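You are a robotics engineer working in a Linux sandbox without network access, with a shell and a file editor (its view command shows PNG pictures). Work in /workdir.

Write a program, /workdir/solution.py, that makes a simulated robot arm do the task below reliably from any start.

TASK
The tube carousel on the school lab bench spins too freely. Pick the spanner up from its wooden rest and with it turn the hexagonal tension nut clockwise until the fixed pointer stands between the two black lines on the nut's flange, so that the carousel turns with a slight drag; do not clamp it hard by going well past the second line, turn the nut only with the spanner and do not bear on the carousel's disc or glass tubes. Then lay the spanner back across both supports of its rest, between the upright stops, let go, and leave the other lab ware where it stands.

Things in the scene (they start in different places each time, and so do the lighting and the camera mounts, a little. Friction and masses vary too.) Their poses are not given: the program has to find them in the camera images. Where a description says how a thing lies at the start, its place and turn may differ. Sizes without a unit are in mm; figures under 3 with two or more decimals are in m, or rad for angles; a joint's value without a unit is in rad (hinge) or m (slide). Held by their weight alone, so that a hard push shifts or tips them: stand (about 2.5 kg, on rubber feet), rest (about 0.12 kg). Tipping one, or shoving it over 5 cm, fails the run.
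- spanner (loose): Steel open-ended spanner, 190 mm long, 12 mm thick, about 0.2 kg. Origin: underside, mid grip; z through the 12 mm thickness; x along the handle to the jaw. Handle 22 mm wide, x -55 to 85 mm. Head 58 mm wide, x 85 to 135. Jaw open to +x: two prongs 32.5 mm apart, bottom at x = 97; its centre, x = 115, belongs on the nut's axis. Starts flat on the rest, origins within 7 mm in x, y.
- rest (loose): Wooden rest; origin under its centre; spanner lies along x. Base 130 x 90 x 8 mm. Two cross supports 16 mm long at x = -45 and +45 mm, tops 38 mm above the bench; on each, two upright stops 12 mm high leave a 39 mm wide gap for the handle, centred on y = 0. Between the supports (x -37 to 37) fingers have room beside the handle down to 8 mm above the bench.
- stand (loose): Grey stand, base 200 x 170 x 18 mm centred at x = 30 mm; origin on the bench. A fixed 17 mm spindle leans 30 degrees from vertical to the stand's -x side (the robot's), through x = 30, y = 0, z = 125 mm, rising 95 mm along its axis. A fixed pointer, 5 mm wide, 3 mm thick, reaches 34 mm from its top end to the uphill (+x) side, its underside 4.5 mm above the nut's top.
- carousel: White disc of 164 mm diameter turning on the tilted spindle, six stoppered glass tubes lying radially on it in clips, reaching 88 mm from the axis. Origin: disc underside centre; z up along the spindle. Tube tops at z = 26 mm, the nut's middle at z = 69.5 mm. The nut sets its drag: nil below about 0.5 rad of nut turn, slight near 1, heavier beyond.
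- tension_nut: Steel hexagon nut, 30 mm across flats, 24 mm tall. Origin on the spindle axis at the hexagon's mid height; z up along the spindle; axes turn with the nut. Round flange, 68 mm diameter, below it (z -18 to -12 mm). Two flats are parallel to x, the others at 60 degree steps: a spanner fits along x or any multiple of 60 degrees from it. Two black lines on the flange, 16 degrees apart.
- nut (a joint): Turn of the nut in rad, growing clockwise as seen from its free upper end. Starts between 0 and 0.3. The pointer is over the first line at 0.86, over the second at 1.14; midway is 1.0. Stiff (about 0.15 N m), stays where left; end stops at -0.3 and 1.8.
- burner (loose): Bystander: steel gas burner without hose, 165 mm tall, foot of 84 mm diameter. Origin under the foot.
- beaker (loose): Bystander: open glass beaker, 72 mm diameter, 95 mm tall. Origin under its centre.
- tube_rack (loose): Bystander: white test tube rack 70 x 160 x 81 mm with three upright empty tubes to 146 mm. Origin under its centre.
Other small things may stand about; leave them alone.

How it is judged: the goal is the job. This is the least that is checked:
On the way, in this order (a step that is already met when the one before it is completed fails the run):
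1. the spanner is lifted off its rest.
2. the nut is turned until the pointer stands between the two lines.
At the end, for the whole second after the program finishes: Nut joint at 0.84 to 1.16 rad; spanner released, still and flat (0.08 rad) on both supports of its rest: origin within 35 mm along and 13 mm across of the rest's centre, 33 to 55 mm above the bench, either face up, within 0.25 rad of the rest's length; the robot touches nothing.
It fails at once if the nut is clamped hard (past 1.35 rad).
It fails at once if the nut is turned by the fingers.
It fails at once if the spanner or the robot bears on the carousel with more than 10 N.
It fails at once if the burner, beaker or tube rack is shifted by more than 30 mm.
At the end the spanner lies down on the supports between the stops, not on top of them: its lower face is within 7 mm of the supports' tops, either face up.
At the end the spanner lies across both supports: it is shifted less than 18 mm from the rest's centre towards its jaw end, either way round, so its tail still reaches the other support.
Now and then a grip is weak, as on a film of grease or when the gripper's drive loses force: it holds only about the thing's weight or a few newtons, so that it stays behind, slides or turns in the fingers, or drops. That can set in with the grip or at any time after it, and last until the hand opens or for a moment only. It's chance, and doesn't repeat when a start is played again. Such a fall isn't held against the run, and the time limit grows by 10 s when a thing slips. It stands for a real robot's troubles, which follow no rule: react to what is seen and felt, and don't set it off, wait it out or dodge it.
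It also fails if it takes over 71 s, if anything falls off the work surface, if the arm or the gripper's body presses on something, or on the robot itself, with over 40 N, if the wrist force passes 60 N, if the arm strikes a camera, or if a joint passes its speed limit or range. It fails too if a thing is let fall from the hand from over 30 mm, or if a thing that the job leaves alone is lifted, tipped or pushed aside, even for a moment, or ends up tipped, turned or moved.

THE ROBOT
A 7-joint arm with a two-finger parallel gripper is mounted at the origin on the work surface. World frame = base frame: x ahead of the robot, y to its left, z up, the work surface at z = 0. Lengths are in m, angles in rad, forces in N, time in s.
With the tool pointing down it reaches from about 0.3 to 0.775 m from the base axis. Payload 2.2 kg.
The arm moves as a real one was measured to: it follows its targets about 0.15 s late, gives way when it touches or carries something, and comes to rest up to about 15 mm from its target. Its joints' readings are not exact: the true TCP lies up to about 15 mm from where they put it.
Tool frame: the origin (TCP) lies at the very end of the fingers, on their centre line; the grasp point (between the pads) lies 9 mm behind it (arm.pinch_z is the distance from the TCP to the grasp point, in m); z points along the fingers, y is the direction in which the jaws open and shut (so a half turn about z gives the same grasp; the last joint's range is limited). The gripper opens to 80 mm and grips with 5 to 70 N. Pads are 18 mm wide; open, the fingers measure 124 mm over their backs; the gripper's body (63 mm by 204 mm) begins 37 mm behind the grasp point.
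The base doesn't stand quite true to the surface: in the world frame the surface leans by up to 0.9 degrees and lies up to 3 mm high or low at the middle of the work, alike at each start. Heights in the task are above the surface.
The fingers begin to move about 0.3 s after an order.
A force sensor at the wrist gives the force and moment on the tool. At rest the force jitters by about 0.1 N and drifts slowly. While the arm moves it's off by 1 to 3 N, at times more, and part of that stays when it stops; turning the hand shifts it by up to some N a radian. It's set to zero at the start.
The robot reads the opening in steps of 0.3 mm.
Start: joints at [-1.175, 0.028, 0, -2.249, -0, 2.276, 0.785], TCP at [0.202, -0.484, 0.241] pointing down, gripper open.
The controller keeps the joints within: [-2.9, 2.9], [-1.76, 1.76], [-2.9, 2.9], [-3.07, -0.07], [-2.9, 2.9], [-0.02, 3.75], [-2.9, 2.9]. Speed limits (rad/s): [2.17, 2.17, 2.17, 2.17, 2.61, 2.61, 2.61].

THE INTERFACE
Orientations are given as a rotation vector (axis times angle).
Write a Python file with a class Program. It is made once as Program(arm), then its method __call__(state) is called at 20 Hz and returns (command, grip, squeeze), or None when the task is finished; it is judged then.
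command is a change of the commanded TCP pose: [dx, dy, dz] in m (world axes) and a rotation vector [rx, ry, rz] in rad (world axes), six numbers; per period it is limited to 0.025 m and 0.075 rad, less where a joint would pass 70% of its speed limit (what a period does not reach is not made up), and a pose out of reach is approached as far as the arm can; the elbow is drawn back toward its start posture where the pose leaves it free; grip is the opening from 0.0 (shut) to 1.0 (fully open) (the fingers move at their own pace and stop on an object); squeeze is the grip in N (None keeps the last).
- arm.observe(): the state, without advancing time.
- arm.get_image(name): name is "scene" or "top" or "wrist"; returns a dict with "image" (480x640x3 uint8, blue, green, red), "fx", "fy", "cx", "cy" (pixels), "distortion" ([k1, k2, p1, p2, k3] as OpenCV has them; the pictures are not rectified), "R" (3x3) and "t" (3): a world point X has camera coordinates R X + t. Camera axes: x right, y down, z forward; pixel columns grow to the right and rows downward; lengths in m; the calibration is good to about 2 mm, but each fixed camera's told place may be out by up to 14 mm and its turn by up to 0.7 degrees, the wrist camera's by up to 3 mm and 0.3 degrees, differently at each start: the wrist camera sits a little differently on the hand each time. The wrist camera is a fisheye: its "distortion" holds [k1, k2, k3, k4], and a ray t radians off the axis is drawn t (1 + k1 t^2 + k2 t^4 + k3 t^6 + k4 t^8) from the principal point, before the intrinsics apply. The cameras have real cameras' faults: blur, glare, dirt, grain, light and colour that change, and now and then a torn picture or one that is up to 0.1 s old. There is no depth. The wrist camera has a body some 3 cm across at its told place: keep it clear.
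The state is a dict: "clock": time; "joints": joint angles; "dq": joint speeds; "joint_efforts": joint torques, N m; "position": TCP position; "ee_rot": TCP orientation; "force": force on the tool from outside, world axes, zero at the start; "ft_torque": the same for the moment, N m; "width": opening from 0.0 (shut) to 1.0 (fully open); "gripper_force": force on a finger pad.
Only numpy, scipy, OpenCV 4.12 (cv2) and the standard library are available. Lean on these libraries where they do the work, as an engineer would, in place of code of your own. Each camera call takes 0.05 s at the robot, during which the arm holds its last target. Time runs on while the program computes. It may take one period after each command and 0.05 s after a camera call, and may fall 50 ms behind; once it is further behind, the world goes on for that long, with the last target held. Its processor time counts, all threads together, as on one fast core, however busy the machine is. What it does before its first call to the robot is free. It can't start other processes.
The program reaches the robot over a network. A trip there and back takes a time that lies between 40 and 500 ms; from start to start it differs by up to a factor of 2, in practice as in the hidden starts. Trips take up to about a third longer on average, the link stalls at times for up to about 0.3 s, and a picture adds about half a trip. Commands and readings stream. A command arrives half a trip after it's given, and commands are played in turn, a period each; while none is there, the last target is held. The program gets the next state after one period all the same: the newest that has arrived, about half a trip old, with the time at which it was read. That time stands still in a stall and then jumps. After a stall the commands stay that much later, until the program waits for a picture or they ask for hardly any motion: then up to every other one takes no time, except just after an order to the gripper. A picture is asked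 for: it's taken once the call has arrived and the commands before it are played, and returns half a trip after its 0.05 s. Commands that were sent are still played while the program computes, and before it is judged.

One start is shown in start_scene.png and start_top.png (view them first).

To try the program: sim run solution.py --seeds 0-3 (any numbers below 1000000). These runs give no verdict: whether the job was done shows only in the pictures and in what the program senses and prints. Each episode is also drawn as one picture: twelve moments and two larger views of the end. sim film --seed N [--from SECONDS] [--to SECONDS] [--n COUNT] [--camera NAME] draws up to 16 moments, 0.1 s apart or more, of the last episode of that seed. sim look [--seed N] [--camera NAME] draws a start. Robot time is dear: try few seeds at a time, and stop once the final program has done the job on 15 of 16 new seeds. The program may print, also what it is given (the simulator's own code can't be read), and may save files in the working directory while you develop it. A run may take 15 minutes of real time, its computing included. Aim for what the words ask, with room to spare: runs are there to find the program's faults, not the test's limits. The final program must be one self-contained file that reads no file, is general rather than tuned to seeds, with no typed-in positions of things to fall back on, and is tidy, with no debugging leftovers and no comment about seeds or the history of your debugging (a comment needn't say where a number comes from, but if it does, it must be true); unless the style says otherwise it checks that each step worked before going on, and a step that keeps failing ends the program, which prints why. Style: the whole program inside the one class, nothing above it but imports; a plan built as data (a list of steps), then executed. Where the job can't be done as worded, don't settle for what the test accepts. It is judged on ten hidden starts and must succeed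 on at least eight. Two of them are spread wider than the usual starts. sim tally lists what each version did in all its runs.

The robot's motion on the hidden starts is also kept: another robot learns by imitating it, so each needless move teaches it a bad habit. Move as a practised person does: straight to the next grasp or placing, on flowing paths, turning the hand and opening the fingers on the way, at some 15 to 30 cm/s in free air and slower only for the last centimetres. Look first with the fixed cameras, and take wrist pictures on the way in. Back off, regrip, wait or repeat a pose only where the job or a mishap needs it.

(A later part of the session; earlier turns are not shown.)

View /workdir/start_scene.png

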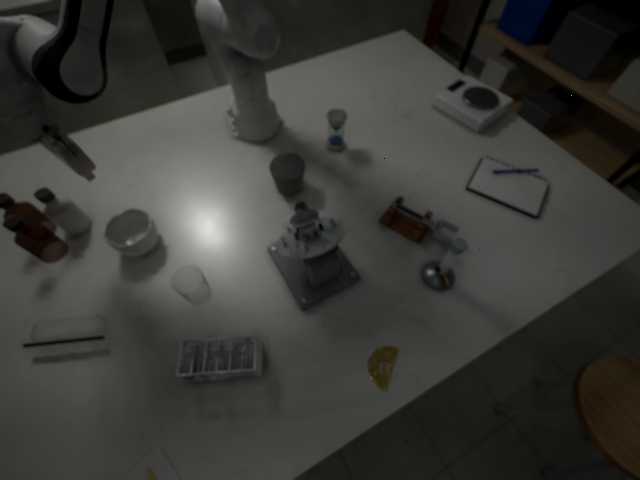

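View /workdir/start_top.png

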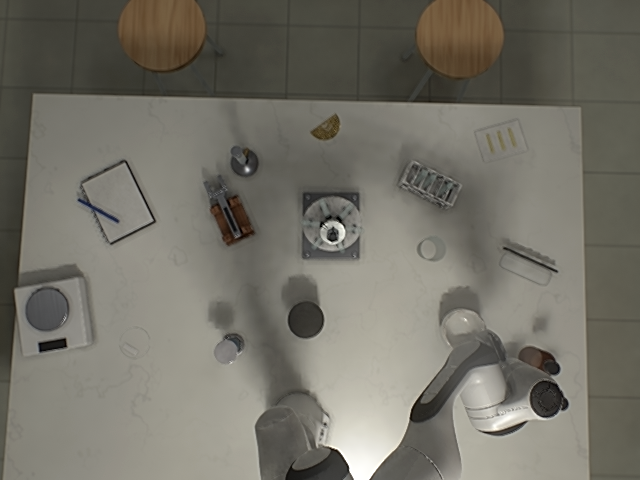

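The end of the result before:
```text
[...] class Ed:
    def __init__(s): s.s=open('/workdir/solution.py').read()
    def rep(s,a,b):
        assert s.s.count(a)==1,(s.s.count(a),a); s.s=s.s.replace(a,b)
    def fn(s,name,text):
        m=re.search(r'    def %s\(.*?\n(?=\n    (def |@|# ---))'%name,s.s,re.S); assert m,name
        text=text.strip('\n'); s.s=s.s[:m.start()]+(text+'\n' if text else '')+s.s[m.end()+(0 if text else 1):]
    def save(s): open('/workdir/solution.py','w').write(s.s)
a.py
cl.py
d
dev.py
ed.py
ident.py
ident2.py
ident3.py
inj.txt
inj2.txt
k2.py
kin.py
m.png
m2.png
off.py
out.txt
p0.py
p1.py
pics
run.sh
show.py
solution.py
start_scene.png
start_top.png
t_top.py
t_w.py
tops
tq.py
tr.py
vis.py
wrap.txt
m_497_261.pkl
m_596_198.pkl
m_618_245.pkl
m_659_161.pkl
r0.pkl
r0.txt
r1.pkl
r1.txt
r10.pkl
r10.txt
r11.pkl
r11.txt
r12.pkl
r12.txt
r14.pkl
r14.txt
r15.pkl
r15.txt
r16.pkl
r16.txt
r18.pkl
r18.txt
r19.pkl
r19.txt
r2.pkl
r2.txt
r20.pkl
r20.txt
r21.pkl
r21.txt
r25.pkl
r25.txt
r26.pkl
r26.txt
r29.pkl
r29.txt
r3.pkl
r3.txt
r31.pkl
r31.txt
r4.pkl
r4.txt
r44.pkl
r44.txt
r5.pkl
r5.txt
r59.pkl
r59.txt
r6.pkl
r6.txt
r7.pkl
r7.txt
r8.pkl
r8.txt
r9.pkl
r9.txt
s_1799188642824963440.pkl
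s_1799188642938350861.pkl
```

```bash
cd /workdir && sed -n 270,342p solution.py; for s in 5 6 7 8 9 10 11 12 14 15 16 19 20 21 25 26 29 31 44 59; do echo "-- $s"; grep -E "NUT|== (turn|check|slide on)" d/r$s.txt | sed 's/NUT.*q0/q0/' ; done
```

```bash
cd /workdir && cat d/r18.txt; cat d/r16.txt | head -50; cat d/r19.txt | head -50
```

```text
        """Ease the jaw square to the flats, draw it off and raise it past the pointer."""
        out = self.clear_of_pointer(0.02)
        if self.jaw_on_nut(self.aim)[0][0] < 0.01:
            yield from self.move_jaw([(0.004, self.RIDE)], 1.5 * self.CAREFUL, 2 * self.CREEP, np.inf)
            yield from self.move_jaw([(out - 0.012, self.RIDE)], 0.7 * self.CAREFUL, self.CAREFUL, np.inf)
        yield from self.move_jaw([(out, self.RIDE), (out, 0.015), (out, 0.03), (out, 0.045),
                                  self.viewpoint(self.flats)], self.CAREFUL, 2 * self.CREEP, np.inf)
        self.free_force = None

    def check_pointer(self):
        if not self.see_nut((0.01, 0.012)):
            raise self.Setback("the nut is not to be seen", "check pointer")
        if abs(self.nut_turn - self.NUT_GOAL) > 1.3 * self.NUT_TOLERANCE:
            raise self.Setback(f"the pointer is not well between the lines: the nut is at {self.nut_turn:.2f} rad")
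        self.nut_set = True

    def carry_to_rest(self):
        self.free_force = None
        goal = self.hand_at_rest(0.04 if self.good_grip else 0.07)
        yield from self.move(goal, self.FAST, self.arc_between(self.aim, goal), self.CREEP)
        self.see_held(self.picture("wrist"), tolerant=True)

    def lay_down(self):
        yield from self.wait(1.5, lambda: self.askew(self.hand_at_rest(0)) < 0.005)
        if abs(self.droop()) > self.MAX_LEAN:
            # Hanging too steeply for the hand to level it: the front support does so, against a light grip.
            yield from self.touch_down(self.hand_at_rest(0.03), self.hand_at_rest(0), [])
            self.squeeze = 5.0
            yield from self.wait(0.5, lambda: self.state["gripper_force"] < 10)
            yield from self.move(self.hand_at_rest(0), 0.6 * self.CREEP)
            return
        yield from self.touch_down(self.hand_at_rest(0.012), self.hand_at_rest(-0.012), [])
        if (self.tool() - self.hand_at_rest(0))[2, 3] > 0.008:
            raise self.Setback("the spanner came down on top of something")

    def let_go(self):
        self.spanner = self.rest @ self.on_supports
        yield from self.open_hand()
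        yield from self.move(self.grip_pose(0.07), 2 * self.CAREFUL, [self.aim[:3, 3] + (0, 0, 0.05)])
        yield from self.settle(0.01, 0.4)
        if not self.see_lying((0.016, 0.008), self.rest @ self.ways_on_rest):
            raise self.loss("the spanner is not on its rest", self.rest[:3, 3])
        if not self.lies_on_supports(self.spanner):
            raise self.Setback("the spanner does not lie squarely on its rest")
        if not self.nut_set:
            raise self.Setback("the spanner is ready for a fresh grip")

    # ---------------------------------------------------------------- parts of steps

    def open_hand(self):
        self.opening, self.held = self.AJAR, None
        yield from self.wait(1.5, lambda: self.gap() > 0.03)
        self.free_force = None

    def touch_down(self, near, deepest, via):
        """Go down to one pose, and then slowly on towards another until something bears the hand up."""
        self.free_force = self.force
        if not (yield from self.move(near, 0.6 * self.CAREFUL, via, 0.6 * self.CREEP, lambda: self.contact()[2] > 5)):
            yield from self.move(deepest, 0.6 * self.CREEP, until=lambda: self.contact()[2] > 2.5)
        if self.contact()[2] > 2.5:
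            self.aim = self.pose((0, 0, np.clip((self.tool() - self.aim)[2, 3] + 0.002, 0, 0.015))) @ self.aim

    def loss(self, reason, place):
        """Note that the spanner has to be searched for round a place; returns the setback to raise."""
        self.held = self.spanner = self.free_force = None
        self.lost_at, self.opening, self.speed = place, self.AJAR, 0.0
        return self.Setback(reason, "search")

    def expect_turn(self, turn):
        """The nut has moved to about this turn, so what was seen of it before no longer counts."""
        self.nut_turn = turn
        self.turn_evidence = -((self.TURNS - turn) / 0.12) ** 2

-- 5
 9.28    q0.64 turn 0.195 injaw [ 19.1  13.6 -46. ] 0.117
10.33 == slide on
12.75    q0.60 turn 0.188 injaw [ 2.2 -1.9 -2.2] 0.202
12.75 == turn
14.96    q0.62 turn 0.971 injaw [ 0.6 -1.2 -0.3] 1.245
16.77 == check pointer
17.00    q0.67 turn 1.008 injaw [ 17.5  18.7 -59.4] 0.973
-- 6
10.71    q0.64 turn 0.238 injaw [ 20.7  22.7 -48.5] 0.119
11.95 == slide on
13.80    q0.54 turn 0.205 injaw [ 1.5 -0.9  0.6] 0.225
13.80 == turn
16.50    q0.66 turn 1.004 injaw [-1.5 -0.2 -3.4] 1.238
18.05 == check pointer
18.33    q0.65 turn 1.001 injaw [ 19.4  18.7 -51.6] 0.995
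-- 7
 9.74    q0.62 turn 0.018 injaw [ 21.8  14.5 -49.4] 0.082
10.68 == slide on
12.96    q0.55 turn 0.010 injaw [-0.  -1.   0.5] 0.025
12.96 == turn
15.51    q0.51 turn 1.012 injaw [-1.6 -0.7 -0.8] 1.251
17.31 == check pointer
17.48    q0.51 turn 1.039 injaw [ 23.9  19.  -56.2] 0.995
-- 8
 9.53    q0.63 turn -0.003 injaw [ 17.8  14.3 -40.2] 0.095
10.54 == slide on
12.76    q0.60 turn -0.030 injaw [ 0.3 -0.5 -1.7] 0.017
12.76 == turn
15.29    q0.61 turn 1.012 injaw [ 0.6  0.2 -2.2] 1.251
17.00 == check pointer
17.18    q0.54 turn 1.006 injaw [ 18.2  20.6 -47.2] 1.004
-- 9
10.08    q0.61 turn 0.258 injaw [ 21.8  13.  -52.7] 0.131
11.45 == slide on
13.62    q0.62 turn 0.259 injaw [-1.3 -1.4  0.5] 0.261
13.62 == turn
15.81    q0.59 turn 0.994 injaw [-2.  -0.5 -3.3] 1.236
17.64 == check pointer
17.84    q0.52 turn 1.054 injaw [ 29.1  19.7 -51.7] 0.983
-- 10
10.78    q0.64 turn 0.148 injaw [ 11.7  21.  -49.8] 0.136
11.92 == slide on
14.68    q0.52 turn 0.141 injaw [ 2.  -1.6 -0.4] 0.159
14.68 == turn
17.05    q0.50 turn 1.024 injaw [-0.4 -0.3 -1.6] 1.233
18.79 == check pointer
18.98    q0.59 turn 0.990 injaw [ 22.   14.1 -51.6] 1.030
-- 11
18.96    q0.62 turn 0.103 injaw [  2.9  -2.9 -44.9] 0.125
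19.98 == slide on
22.01    q0.54 turn 0.107 injaw [ 0.9  1.  -3.7] 0.105
22.01 == turn
24.43    q0.53 turn 0.967 injaw [-1.   0.  -0.6] 1.231
26.23 == check pointer
26.40    q0.60 turn 0.996 injaw [ 10.6   1.6 -57.8] 0.983
-- 12
 9.53    q0.68 turn 0.017 injaw [ 17.3  11.3 -51. ] 0.101
10.64 == slide on
13.24    q0.59 turn 0.020 injaw [ 1.  -1.7 -3.8] 0.030
13.24 == turn
15.68    q0.54 turn 0.972 injaw [ 0.4  0.5 -4.8] 1.242
17.54 == check pointer
17.69    q0.60 turn 0.994 injaw [ 20.2  15.4 -49.8] 0.965
-- 14
10.79    q0.73 turn 0.214 injaw [ 27.   13.6 -53.9] 0.101
11.97 == slide on
13.99    q0.62 turn 0.215 injaw [-1.9 -0.2 -0.4] 0.218
13.99 == turn
16.43    q0.61 turn 0.882 injaw [ 2.5 -0.8  0.7] 1.237
16.43 == turn
17.23    q0.63 turn 1.075 injaw [ 2.  -0.9 -0.8] 1.336
17.23 == turn
19.02    q0.56 turn 1.057 injaw [-1.9  0.  -8.6] 0.787
20.72 == check pointer
21.12    q0.72 turn 1.003 injaw [ 17.   21.2 -52. ] 1.059
-- 15
 9.45    q0.39 turn 0.258 injaw [ 14.6  15.4 -48.8] 0.083
10.63 == slide on
14.31    q0.46 turn 0.249 injaw [ 0.9 -2.2  0.9] 0.271
14.31 == turn
16.42    q0.52 turn 0.953 injaw [ 0.8 -0.3 -1.5] 1.222
18.18 == check pointer
18.34    q0.59 turn 0.978 injaw [ 14.4  18.2 -59.2] 0.952
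-- 16
29.77    q0.66 turn 0.050 injaw [ 16.2  19.7 -56.4] 0.123
30.98 == slide on
33.12    q0.54 turn 0.021 injaw [ 1.4 -1.  -0.2] 0.035
33.12 == turn
35.87    q0.58 turn 0.968 injaw [ 2.  -0.6 -1.4] 1.242
37.56 == check pointer
37.91    q0.68 turn 1.014 injaw [ 20.5  26.4 -53.2] 0.989
-- 19
10.57    q0.62 turn 0.244 injaw [  9.4  23.2 -53.6] 0.096
11.86 == slide on
33.17    q0.63 turn 0.233 injaw [ 13.5  18.1 -63.8] 0.231
34.39 == slide on
37.18    q0.54 turn 0.224 injaw [ 2.  -1.7 -1.9] 0.246
37.18 == turn
39.49    q0.56 turn 0.946 injaw [-0.4 -0.1 -3.6] 1.227
41.14 == check pointer
41.40    q0.58 turn 0.984 injaw [ 16.1  16.8 -56.2] 0.951
-- 20
22.14    q0.57 turn 0.214 injaw [ 19.3  22.9 -48.4] 0.126
23.32 == slide on
25.62    q0.50 turn 0.224 injaw [-1.6 -1.8 -0.8] 0.221
25.62 == turn
27.86    q0.57 turn 0.916 injaw [-1.4 -0.4 -1. ] 1.220
27.86 == turn
28.52    q0.56 turn 1.030 injaw [-1.6 -0.4 -1.8] 1.307
30.13 == check pointer
30.48    q0.58 turn 1.068 injaw [ 16.5  20.6 -57.1] 1.018
-- 21
23.60    q0.66 turn 0.081 injaw [ 26.   12.4 -56.7] 0.090
24.62 == slide on
26.72    q0.60 turn 0.078 injaw [ 3.2 -0.4  0.3] 0.088
26.72 == turn
29.20    q0.57 turn 1.043 injaw [-0.5 -0.2 -0.7] 1.228
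31.12 == check pointer
31.30    q0.52 turn 1.045 injaw [ 27.4  14.  -59.3] 1.045
-- 25
10.12    q0.66 turn 0.142 injaw [ 20.6  18.6 -51.1] 0.069
11.19 == slide on
13.11    q0.56 turn 0.133 injaw [-0.3 -2.1  3.1] 0.140
13.11 == turn
15.44    q0.53 turn 0.964 injaw [ 0.6 -0.2 -4.1] 1.229
17.34 == check pointer
17.52    q0.54 turn 1.019 injaw [ 30.1  22.6 -54.2] 0.964
-- 26
 9.97    q0.63 turn 0.292 injaw [  6.8  -2.1 -47.5] 0.143
11.03 == slide on
14.31    q0.55 turn 0.289 injaw [ 0.4 -2.4 -1.3] 0.303
14.31 == turn
16.54    q0.49 turn 0.987 injaw [-1.5 -0.3 -3.8] 1.230
18.27 == check pointer
18.51    q0.58 turn 0.993 injaw [  9.8   2.6 -59.1] 0.982
-- 29
10.34    q0.64 turn 0.236 injaw [ 18.9  24.  -53.6] 0.096
11.57 == slide on
13.69    q0.55 turn 0.262 injaw [-0.5 -1.2  1.9] 0.241
13.69 == turn
15.91    q0.59 turn 0.941 injaw [ 0.8 -1.4  0.2] 1.225
17.67 == check pointer
17.88    q0.55 turn 0.995 injaw [ 21.1  25.8 -50.1] 0.949
-- 31
10.00    q0.46 turn 0.159 injaw [ 17.4  -4.  -46.8] 0.117
10.97 == slide on
13.36    q0.55 turn 0.221 injaw [-1.2 -0.2 -3.7] 0.166
13.36 == turn
15.86    q0.52 turn 0.935 injaw [ 0.  -0.1 -1.4] 1.229
17.66 == check pointer
17.80    q0.54 turn 0.980 injaw [ 10.4   2.6 -56.5] 0.927
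-- 44
11.42    q0.68 turn 0.045 injaw [  7.4   4.  -42.9] 0.129
12.47 == slide on
15.00    q0.57 turn 0.064 injaw [-1.6 -0.1 -0.1] 0.054
15.00 == turn
17.61    q0.52 turn 0.991 injaw [-1.1  0.1 -5. ] 1.238
19.30 == check pointer
19.65    q0.53 turn 0.986 injaw [ 13.1   6.  -60.1] 0.989
-- 59
 9.93    q0.69 turn 0.204 injaw [ 21.   11.9 -53.9] 0.112
10.88 == slide on
13.13    q0.56 turn 0.187 injaw [-2.   0.4 -2.3] 0.207
13.13 == turn
15.33    q0.59 turn 0.987 injaw [-1.5 -0.3 -2.1] 1.236
17.18 == check pointer
17.39    q0.53 turn 0.989 injaw [ 34.   20.7 -52.4] 0.983
```

```text
 0.00 == survey
 0.57 == reach
 4.62    rest [ -5.2 -13.    8.7] [-0.1 -0.  -2. ] q0.67
 4.62    span [ 1.3 -2.6  0.9] [ 0.  -0.   1.5] q0.62
 4.62    span [ 4.3 -3.  -4.7] [-1.9 -1.  -0.5] q0.38
 4.62 == grasp
 5.48    rest [-0.3  1.8  0.3] [-0.  -0.   0.1] q0.61
 5.48    span [-0.4  1.7  2.2] [-0.  -0.3  0.1] q0.60
 6.19    flats 0 4.95 clutter 0.30
 6.24    flats 1 5.38 clutter 0.30
 6.29    flats 2 3.94 clutter 0.00
 6.33    flats 3 4.49 clutter 0.00
 6.89 == lift
 7.39    span [-0.7 -0.6  0.3] [ 0.4 -0.6  0.4] q0.62
 7.39 == carry to nut
10.60    span [-3.  0.  1.] [-0.1 -0.2  0.1] q0.61
10.60    NUT [ 2.8 -2.4  5.2] [-0.3 -0.4 -0.8] q0.64 turn 0.275 injaw [ 17.7  19.4 -50.8] 0.107
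10.60 == line up
11.14 INJECT
11.84 == slide on
12.34 !! the spanner has slipped out of the fingers
12.34 == search
15.16    FIND [419.4  28.5  63.4] [-29.4  11.4 132.9] q0.67
19.19    span [-14.   16.2  30.4] [-0.5  3.   0.1] q0.12
19.19 !! what looked like the spanner is something else
19.19 == search
22.93    FIND [ 652.4 -277.6   23.4] [ -13.6  -11.3 -133.4] q0.54
25.51    span [ -2.7   1.1 -25.8] [ 0.1  6.6 -1.9] q0.48
25.51 == grasp
26.55    span [-5.6 -3.2  2. ] [-1.  -1.2  1.1] q0.53
28.75 !! the fingers did not close firmly on the handle
28.75 == grasp
29.42    span [2.1 0.3 0.1] [-0.5  0.9 -0.8] q0.45
31.52 !! the fingers did not close firmly on the handle
31.52 == grasp
32.29    span [-1.  -0.1 -0.2] [-0.3 -0.5  0.4] q0.49
34.45 !! the fingers did not close firmly on the handle
34.45 == grasp
35.09    span [-0.  -0.2 -0.2] [-0.2 -0.1  0.1] q0.49
37.20 !! the fingers did not close firmly on the handle
 0.00 == survey
 0.61 == reach
 4.28    rest [11.6  0.4  9.4] [-0.2 -0.  -2.1] q0.76
 4.28    span [-5.2  3.6  0. ] [ 0.1 -0.2  0.9] q0.71
 4.28    span [ 1.6 16.9 -6.2] [ 1.   0.5 -0.5] q0.39
 4.28 == grasp
 5.20    rest [-0.5  2.3 -0.1] [-0.2  0.  -0. ] q0.65
 5.20    span [0.2 2.  1.3] [ 0.  -0.5  0.2] q0.69
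 5.90    flats 0 15.61 clutter 1.17
 5.95    flats 1 9.42 clutter 1.23
 6.00    flats 2 4.31 clutter 0.00
 6.05    flats 3 20.41 clutter 0.00
 6.65 == lift
 7.27    span [-0.   1.1  0.1] [ 0.3 -0.7  0.3] q0.64
 7.27 == carry to nut
 7.92 INJECT
 9.14    span [-7.2  4.3 -0.8] [-0.1  0.2  0.1] q0.24
 9.14    span [-2.4  0.2 -2.6] [-0.8 -0.1  0. ] q0.32
 9.14    span [-2.8  2.7  0.1] [0.3 0.  0.2] q0.39
 9.14    span [-4.   3.4 -2.2] [-0.8 -0.8 -0. ] q0.44
 9.14 !! the spanner has slipped in the fingers
 9.14 == carry to rest
 9.46 !! the spanner has slipped out of the fingers
 9.46 == search
11.37    FIND [424.6 162.9   9.5] [  2.9 -14.  -19.3] q0.57
13.79    span [-14.8   6.1  -1.8] [-0.4 -1.  -1.6] q0.43
13.79 == grasp
14.83    span [ -2.3  -3.9 -13.5] [-0.9  2.3 -0.7] q0.40
15.03    span [ -1.3  -3.9 -14.4] [-1.3  2.4 -0.3] q0.43
16.68 == lift
17.23    span [-0.5 -5.4 -7.6] [0.  0.6 0.2] q0.43
17.23    span [-2.9  1.5  4. ] [ 0.  -0.1 -0.3] q0.28
17.23    span [ 4.7 -0.1 -1.3] [0.1 0.  0. ] q0.30
17.23    span [3.4 1.8 1.1] [-0.1 -0.3  0.1] q0.29
17.23 !! the spanner has slipped in the fingers
17.23 == carry to rest
19.55    span [-2.3  8.1  8.7] [ 0.4 -0.5 -0.3] q0.35
19.55    span [ 1.6  3.6 -1.3] [-0.  -0.   0.2] q0.23
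19.55    span [-4.8  3.7  0.6] [-0.1 -0.3  0.3] q0.25
19.55    span [-0.   3.8  0.4] [-0.  -0.2  0.3] q0.25
19.55 == lay down
22.07 == let go
23.62    rest [3.1 0.6 2.4] [-0.1 -0.   1.1] q0.72
23.62    span [  4.3 -15.4   2.4] [ 0.  -0.1  0. ] q0.35
23.62    span [-16.6  19.6  -7.6] [1.5 2.1 1.4] q0.33
23.81    rest [-3.3 -0.  -1.4] [-0.2  0.  -0.7] q0.72
23.81    span [-7.   4.1  1.7] [ 0.1 -0.3  1.8] q0.53
23.81    span [-19.1  18.4  -1.9] [ 0.4  0.8 -0.1] q0.28
23.81 !! the spanner is ready for a fresh grip
23.81 == grasp
 0.00 == survey
 0.77 == reach
 4.72    rest [ -7.7 -16.7   6.2] [-0. -0. -2.] q0.69
 4.72    span [-0.6  3.9  1.8] [-0.  -0.2  0. ] q0.59
 4.72    span [-15.3   4.   -3.9] [ 0.4 -1.8 -0.9] q0.40
 4.72 == grasp
 5.67    rest [-0.1  1.8 -0.4] [ 0.  -0.  -0.3] q0.64
 5.67    span [-0.4  1.9  2.7] [-0.  -0.5  0.3] q0.61
 6.38    flats 0 15.88 clutter 0.30
 6.42    flats 1 4.83 clutter 0.30
 6.47    flats 2 4.03 clutter 0.00
 6.53    flats 3 4.55 clutter 0.00
 7.13 == lift
 7.69    span [-0.4  1.9 -0.1] [ 0.1 -0.5 -0.1] q0.55
 7.69    span [-5.6  2.  -5.1] [-0.   0.4 -0.1] q0.55
 7.69    span [-0.6  1.1 -0.7] [ 0.2 -0.2  0.2] q0.44
 7.69    span [3.2 0.3 2.4] [ 0.1 -0.2 -0.1] q0.34
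 7.69 == carry to nut
10.57    span [-0.4 -0.2  0.8] [-0.1 -0.2  0. ] q0.67
10.57    NUT [ 0.  -5.5  6.7] [-0.3 -0.2 -1.9] q0.62 turn 0.244 injaw [  9.4  23.2 -53.6] 0.096
10.57 == line up
11.11 INJECT
11.86 == slide on
12.35 !! the spanner has slipped out of the fingers
12.35 == search
15.07    FIND [ 683.1 -166.3   14.8] [   7.9    4.2 -110. ] q0.53
18.10    span [ -7.8   5.6 -29.5] [-0.8  2.8  0.2] q0.52
18.10 == grasp
19.20    span [-7.2  0.7 12.9] [ 1.5 -0.8 -0.4] q0.40
19.38    span [-9.9  0.8 11.3] [ 1.2 -0.2 -0.4] q0.40
19.38 !! the spanner is not under the hand
19.38 == search
22.23    FIND [ 684.  -167.7    8.6] [   0.9    0.4 -115.7] q0.63
25.45    span [-9.9  2.7 -6.3] [-0.1  0.1  0.8] q0.65
25.45 == grasp
26.44    span [ 0.2 -0.6  7.8] [-0.2  0.3  0.7] q0.60
28.51 == lift
29.07    span [-2.   2.5 -1. ] [ 0.2  0.2 -0.5] q0.61
29.07 == carry to nut
33.17    span [ 1.5 -0.8  4.1] [ 0.3 -0.5 -0.3] q0.64
33.17    NUT [ 0.1 -0.8  1.2] [-0.5  0.   0.1] q0.63 turn 0.233 injaw [ 13.5  18.1 -63.8] 0.231
33.17 == line up
34.39 == slide on
37.18    span [ 0.3  0.6 -1.8] [ 0.1 -0.3 -0.3] q0.66
37.18    NUT [ 3.2  2.5 -0. ] [ 0.4 -0.7  0.1] q0.54 turn 0.224 injaw [ 2.  -1.7 -1.9] 0.246
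37.18 == turn
39.49    span [-0.3  0.4 -1.4] [-0.1  0.2 -0.1] q0.64
39.49    NUT [-2.2  2.  -0.7] [ 0.4 -0.1  0. ] q0.56 turn 0.946 injaw [-0.4 -0.1 -3.6] 1.227
39.49 == slide off
41.14 == check pointer
```

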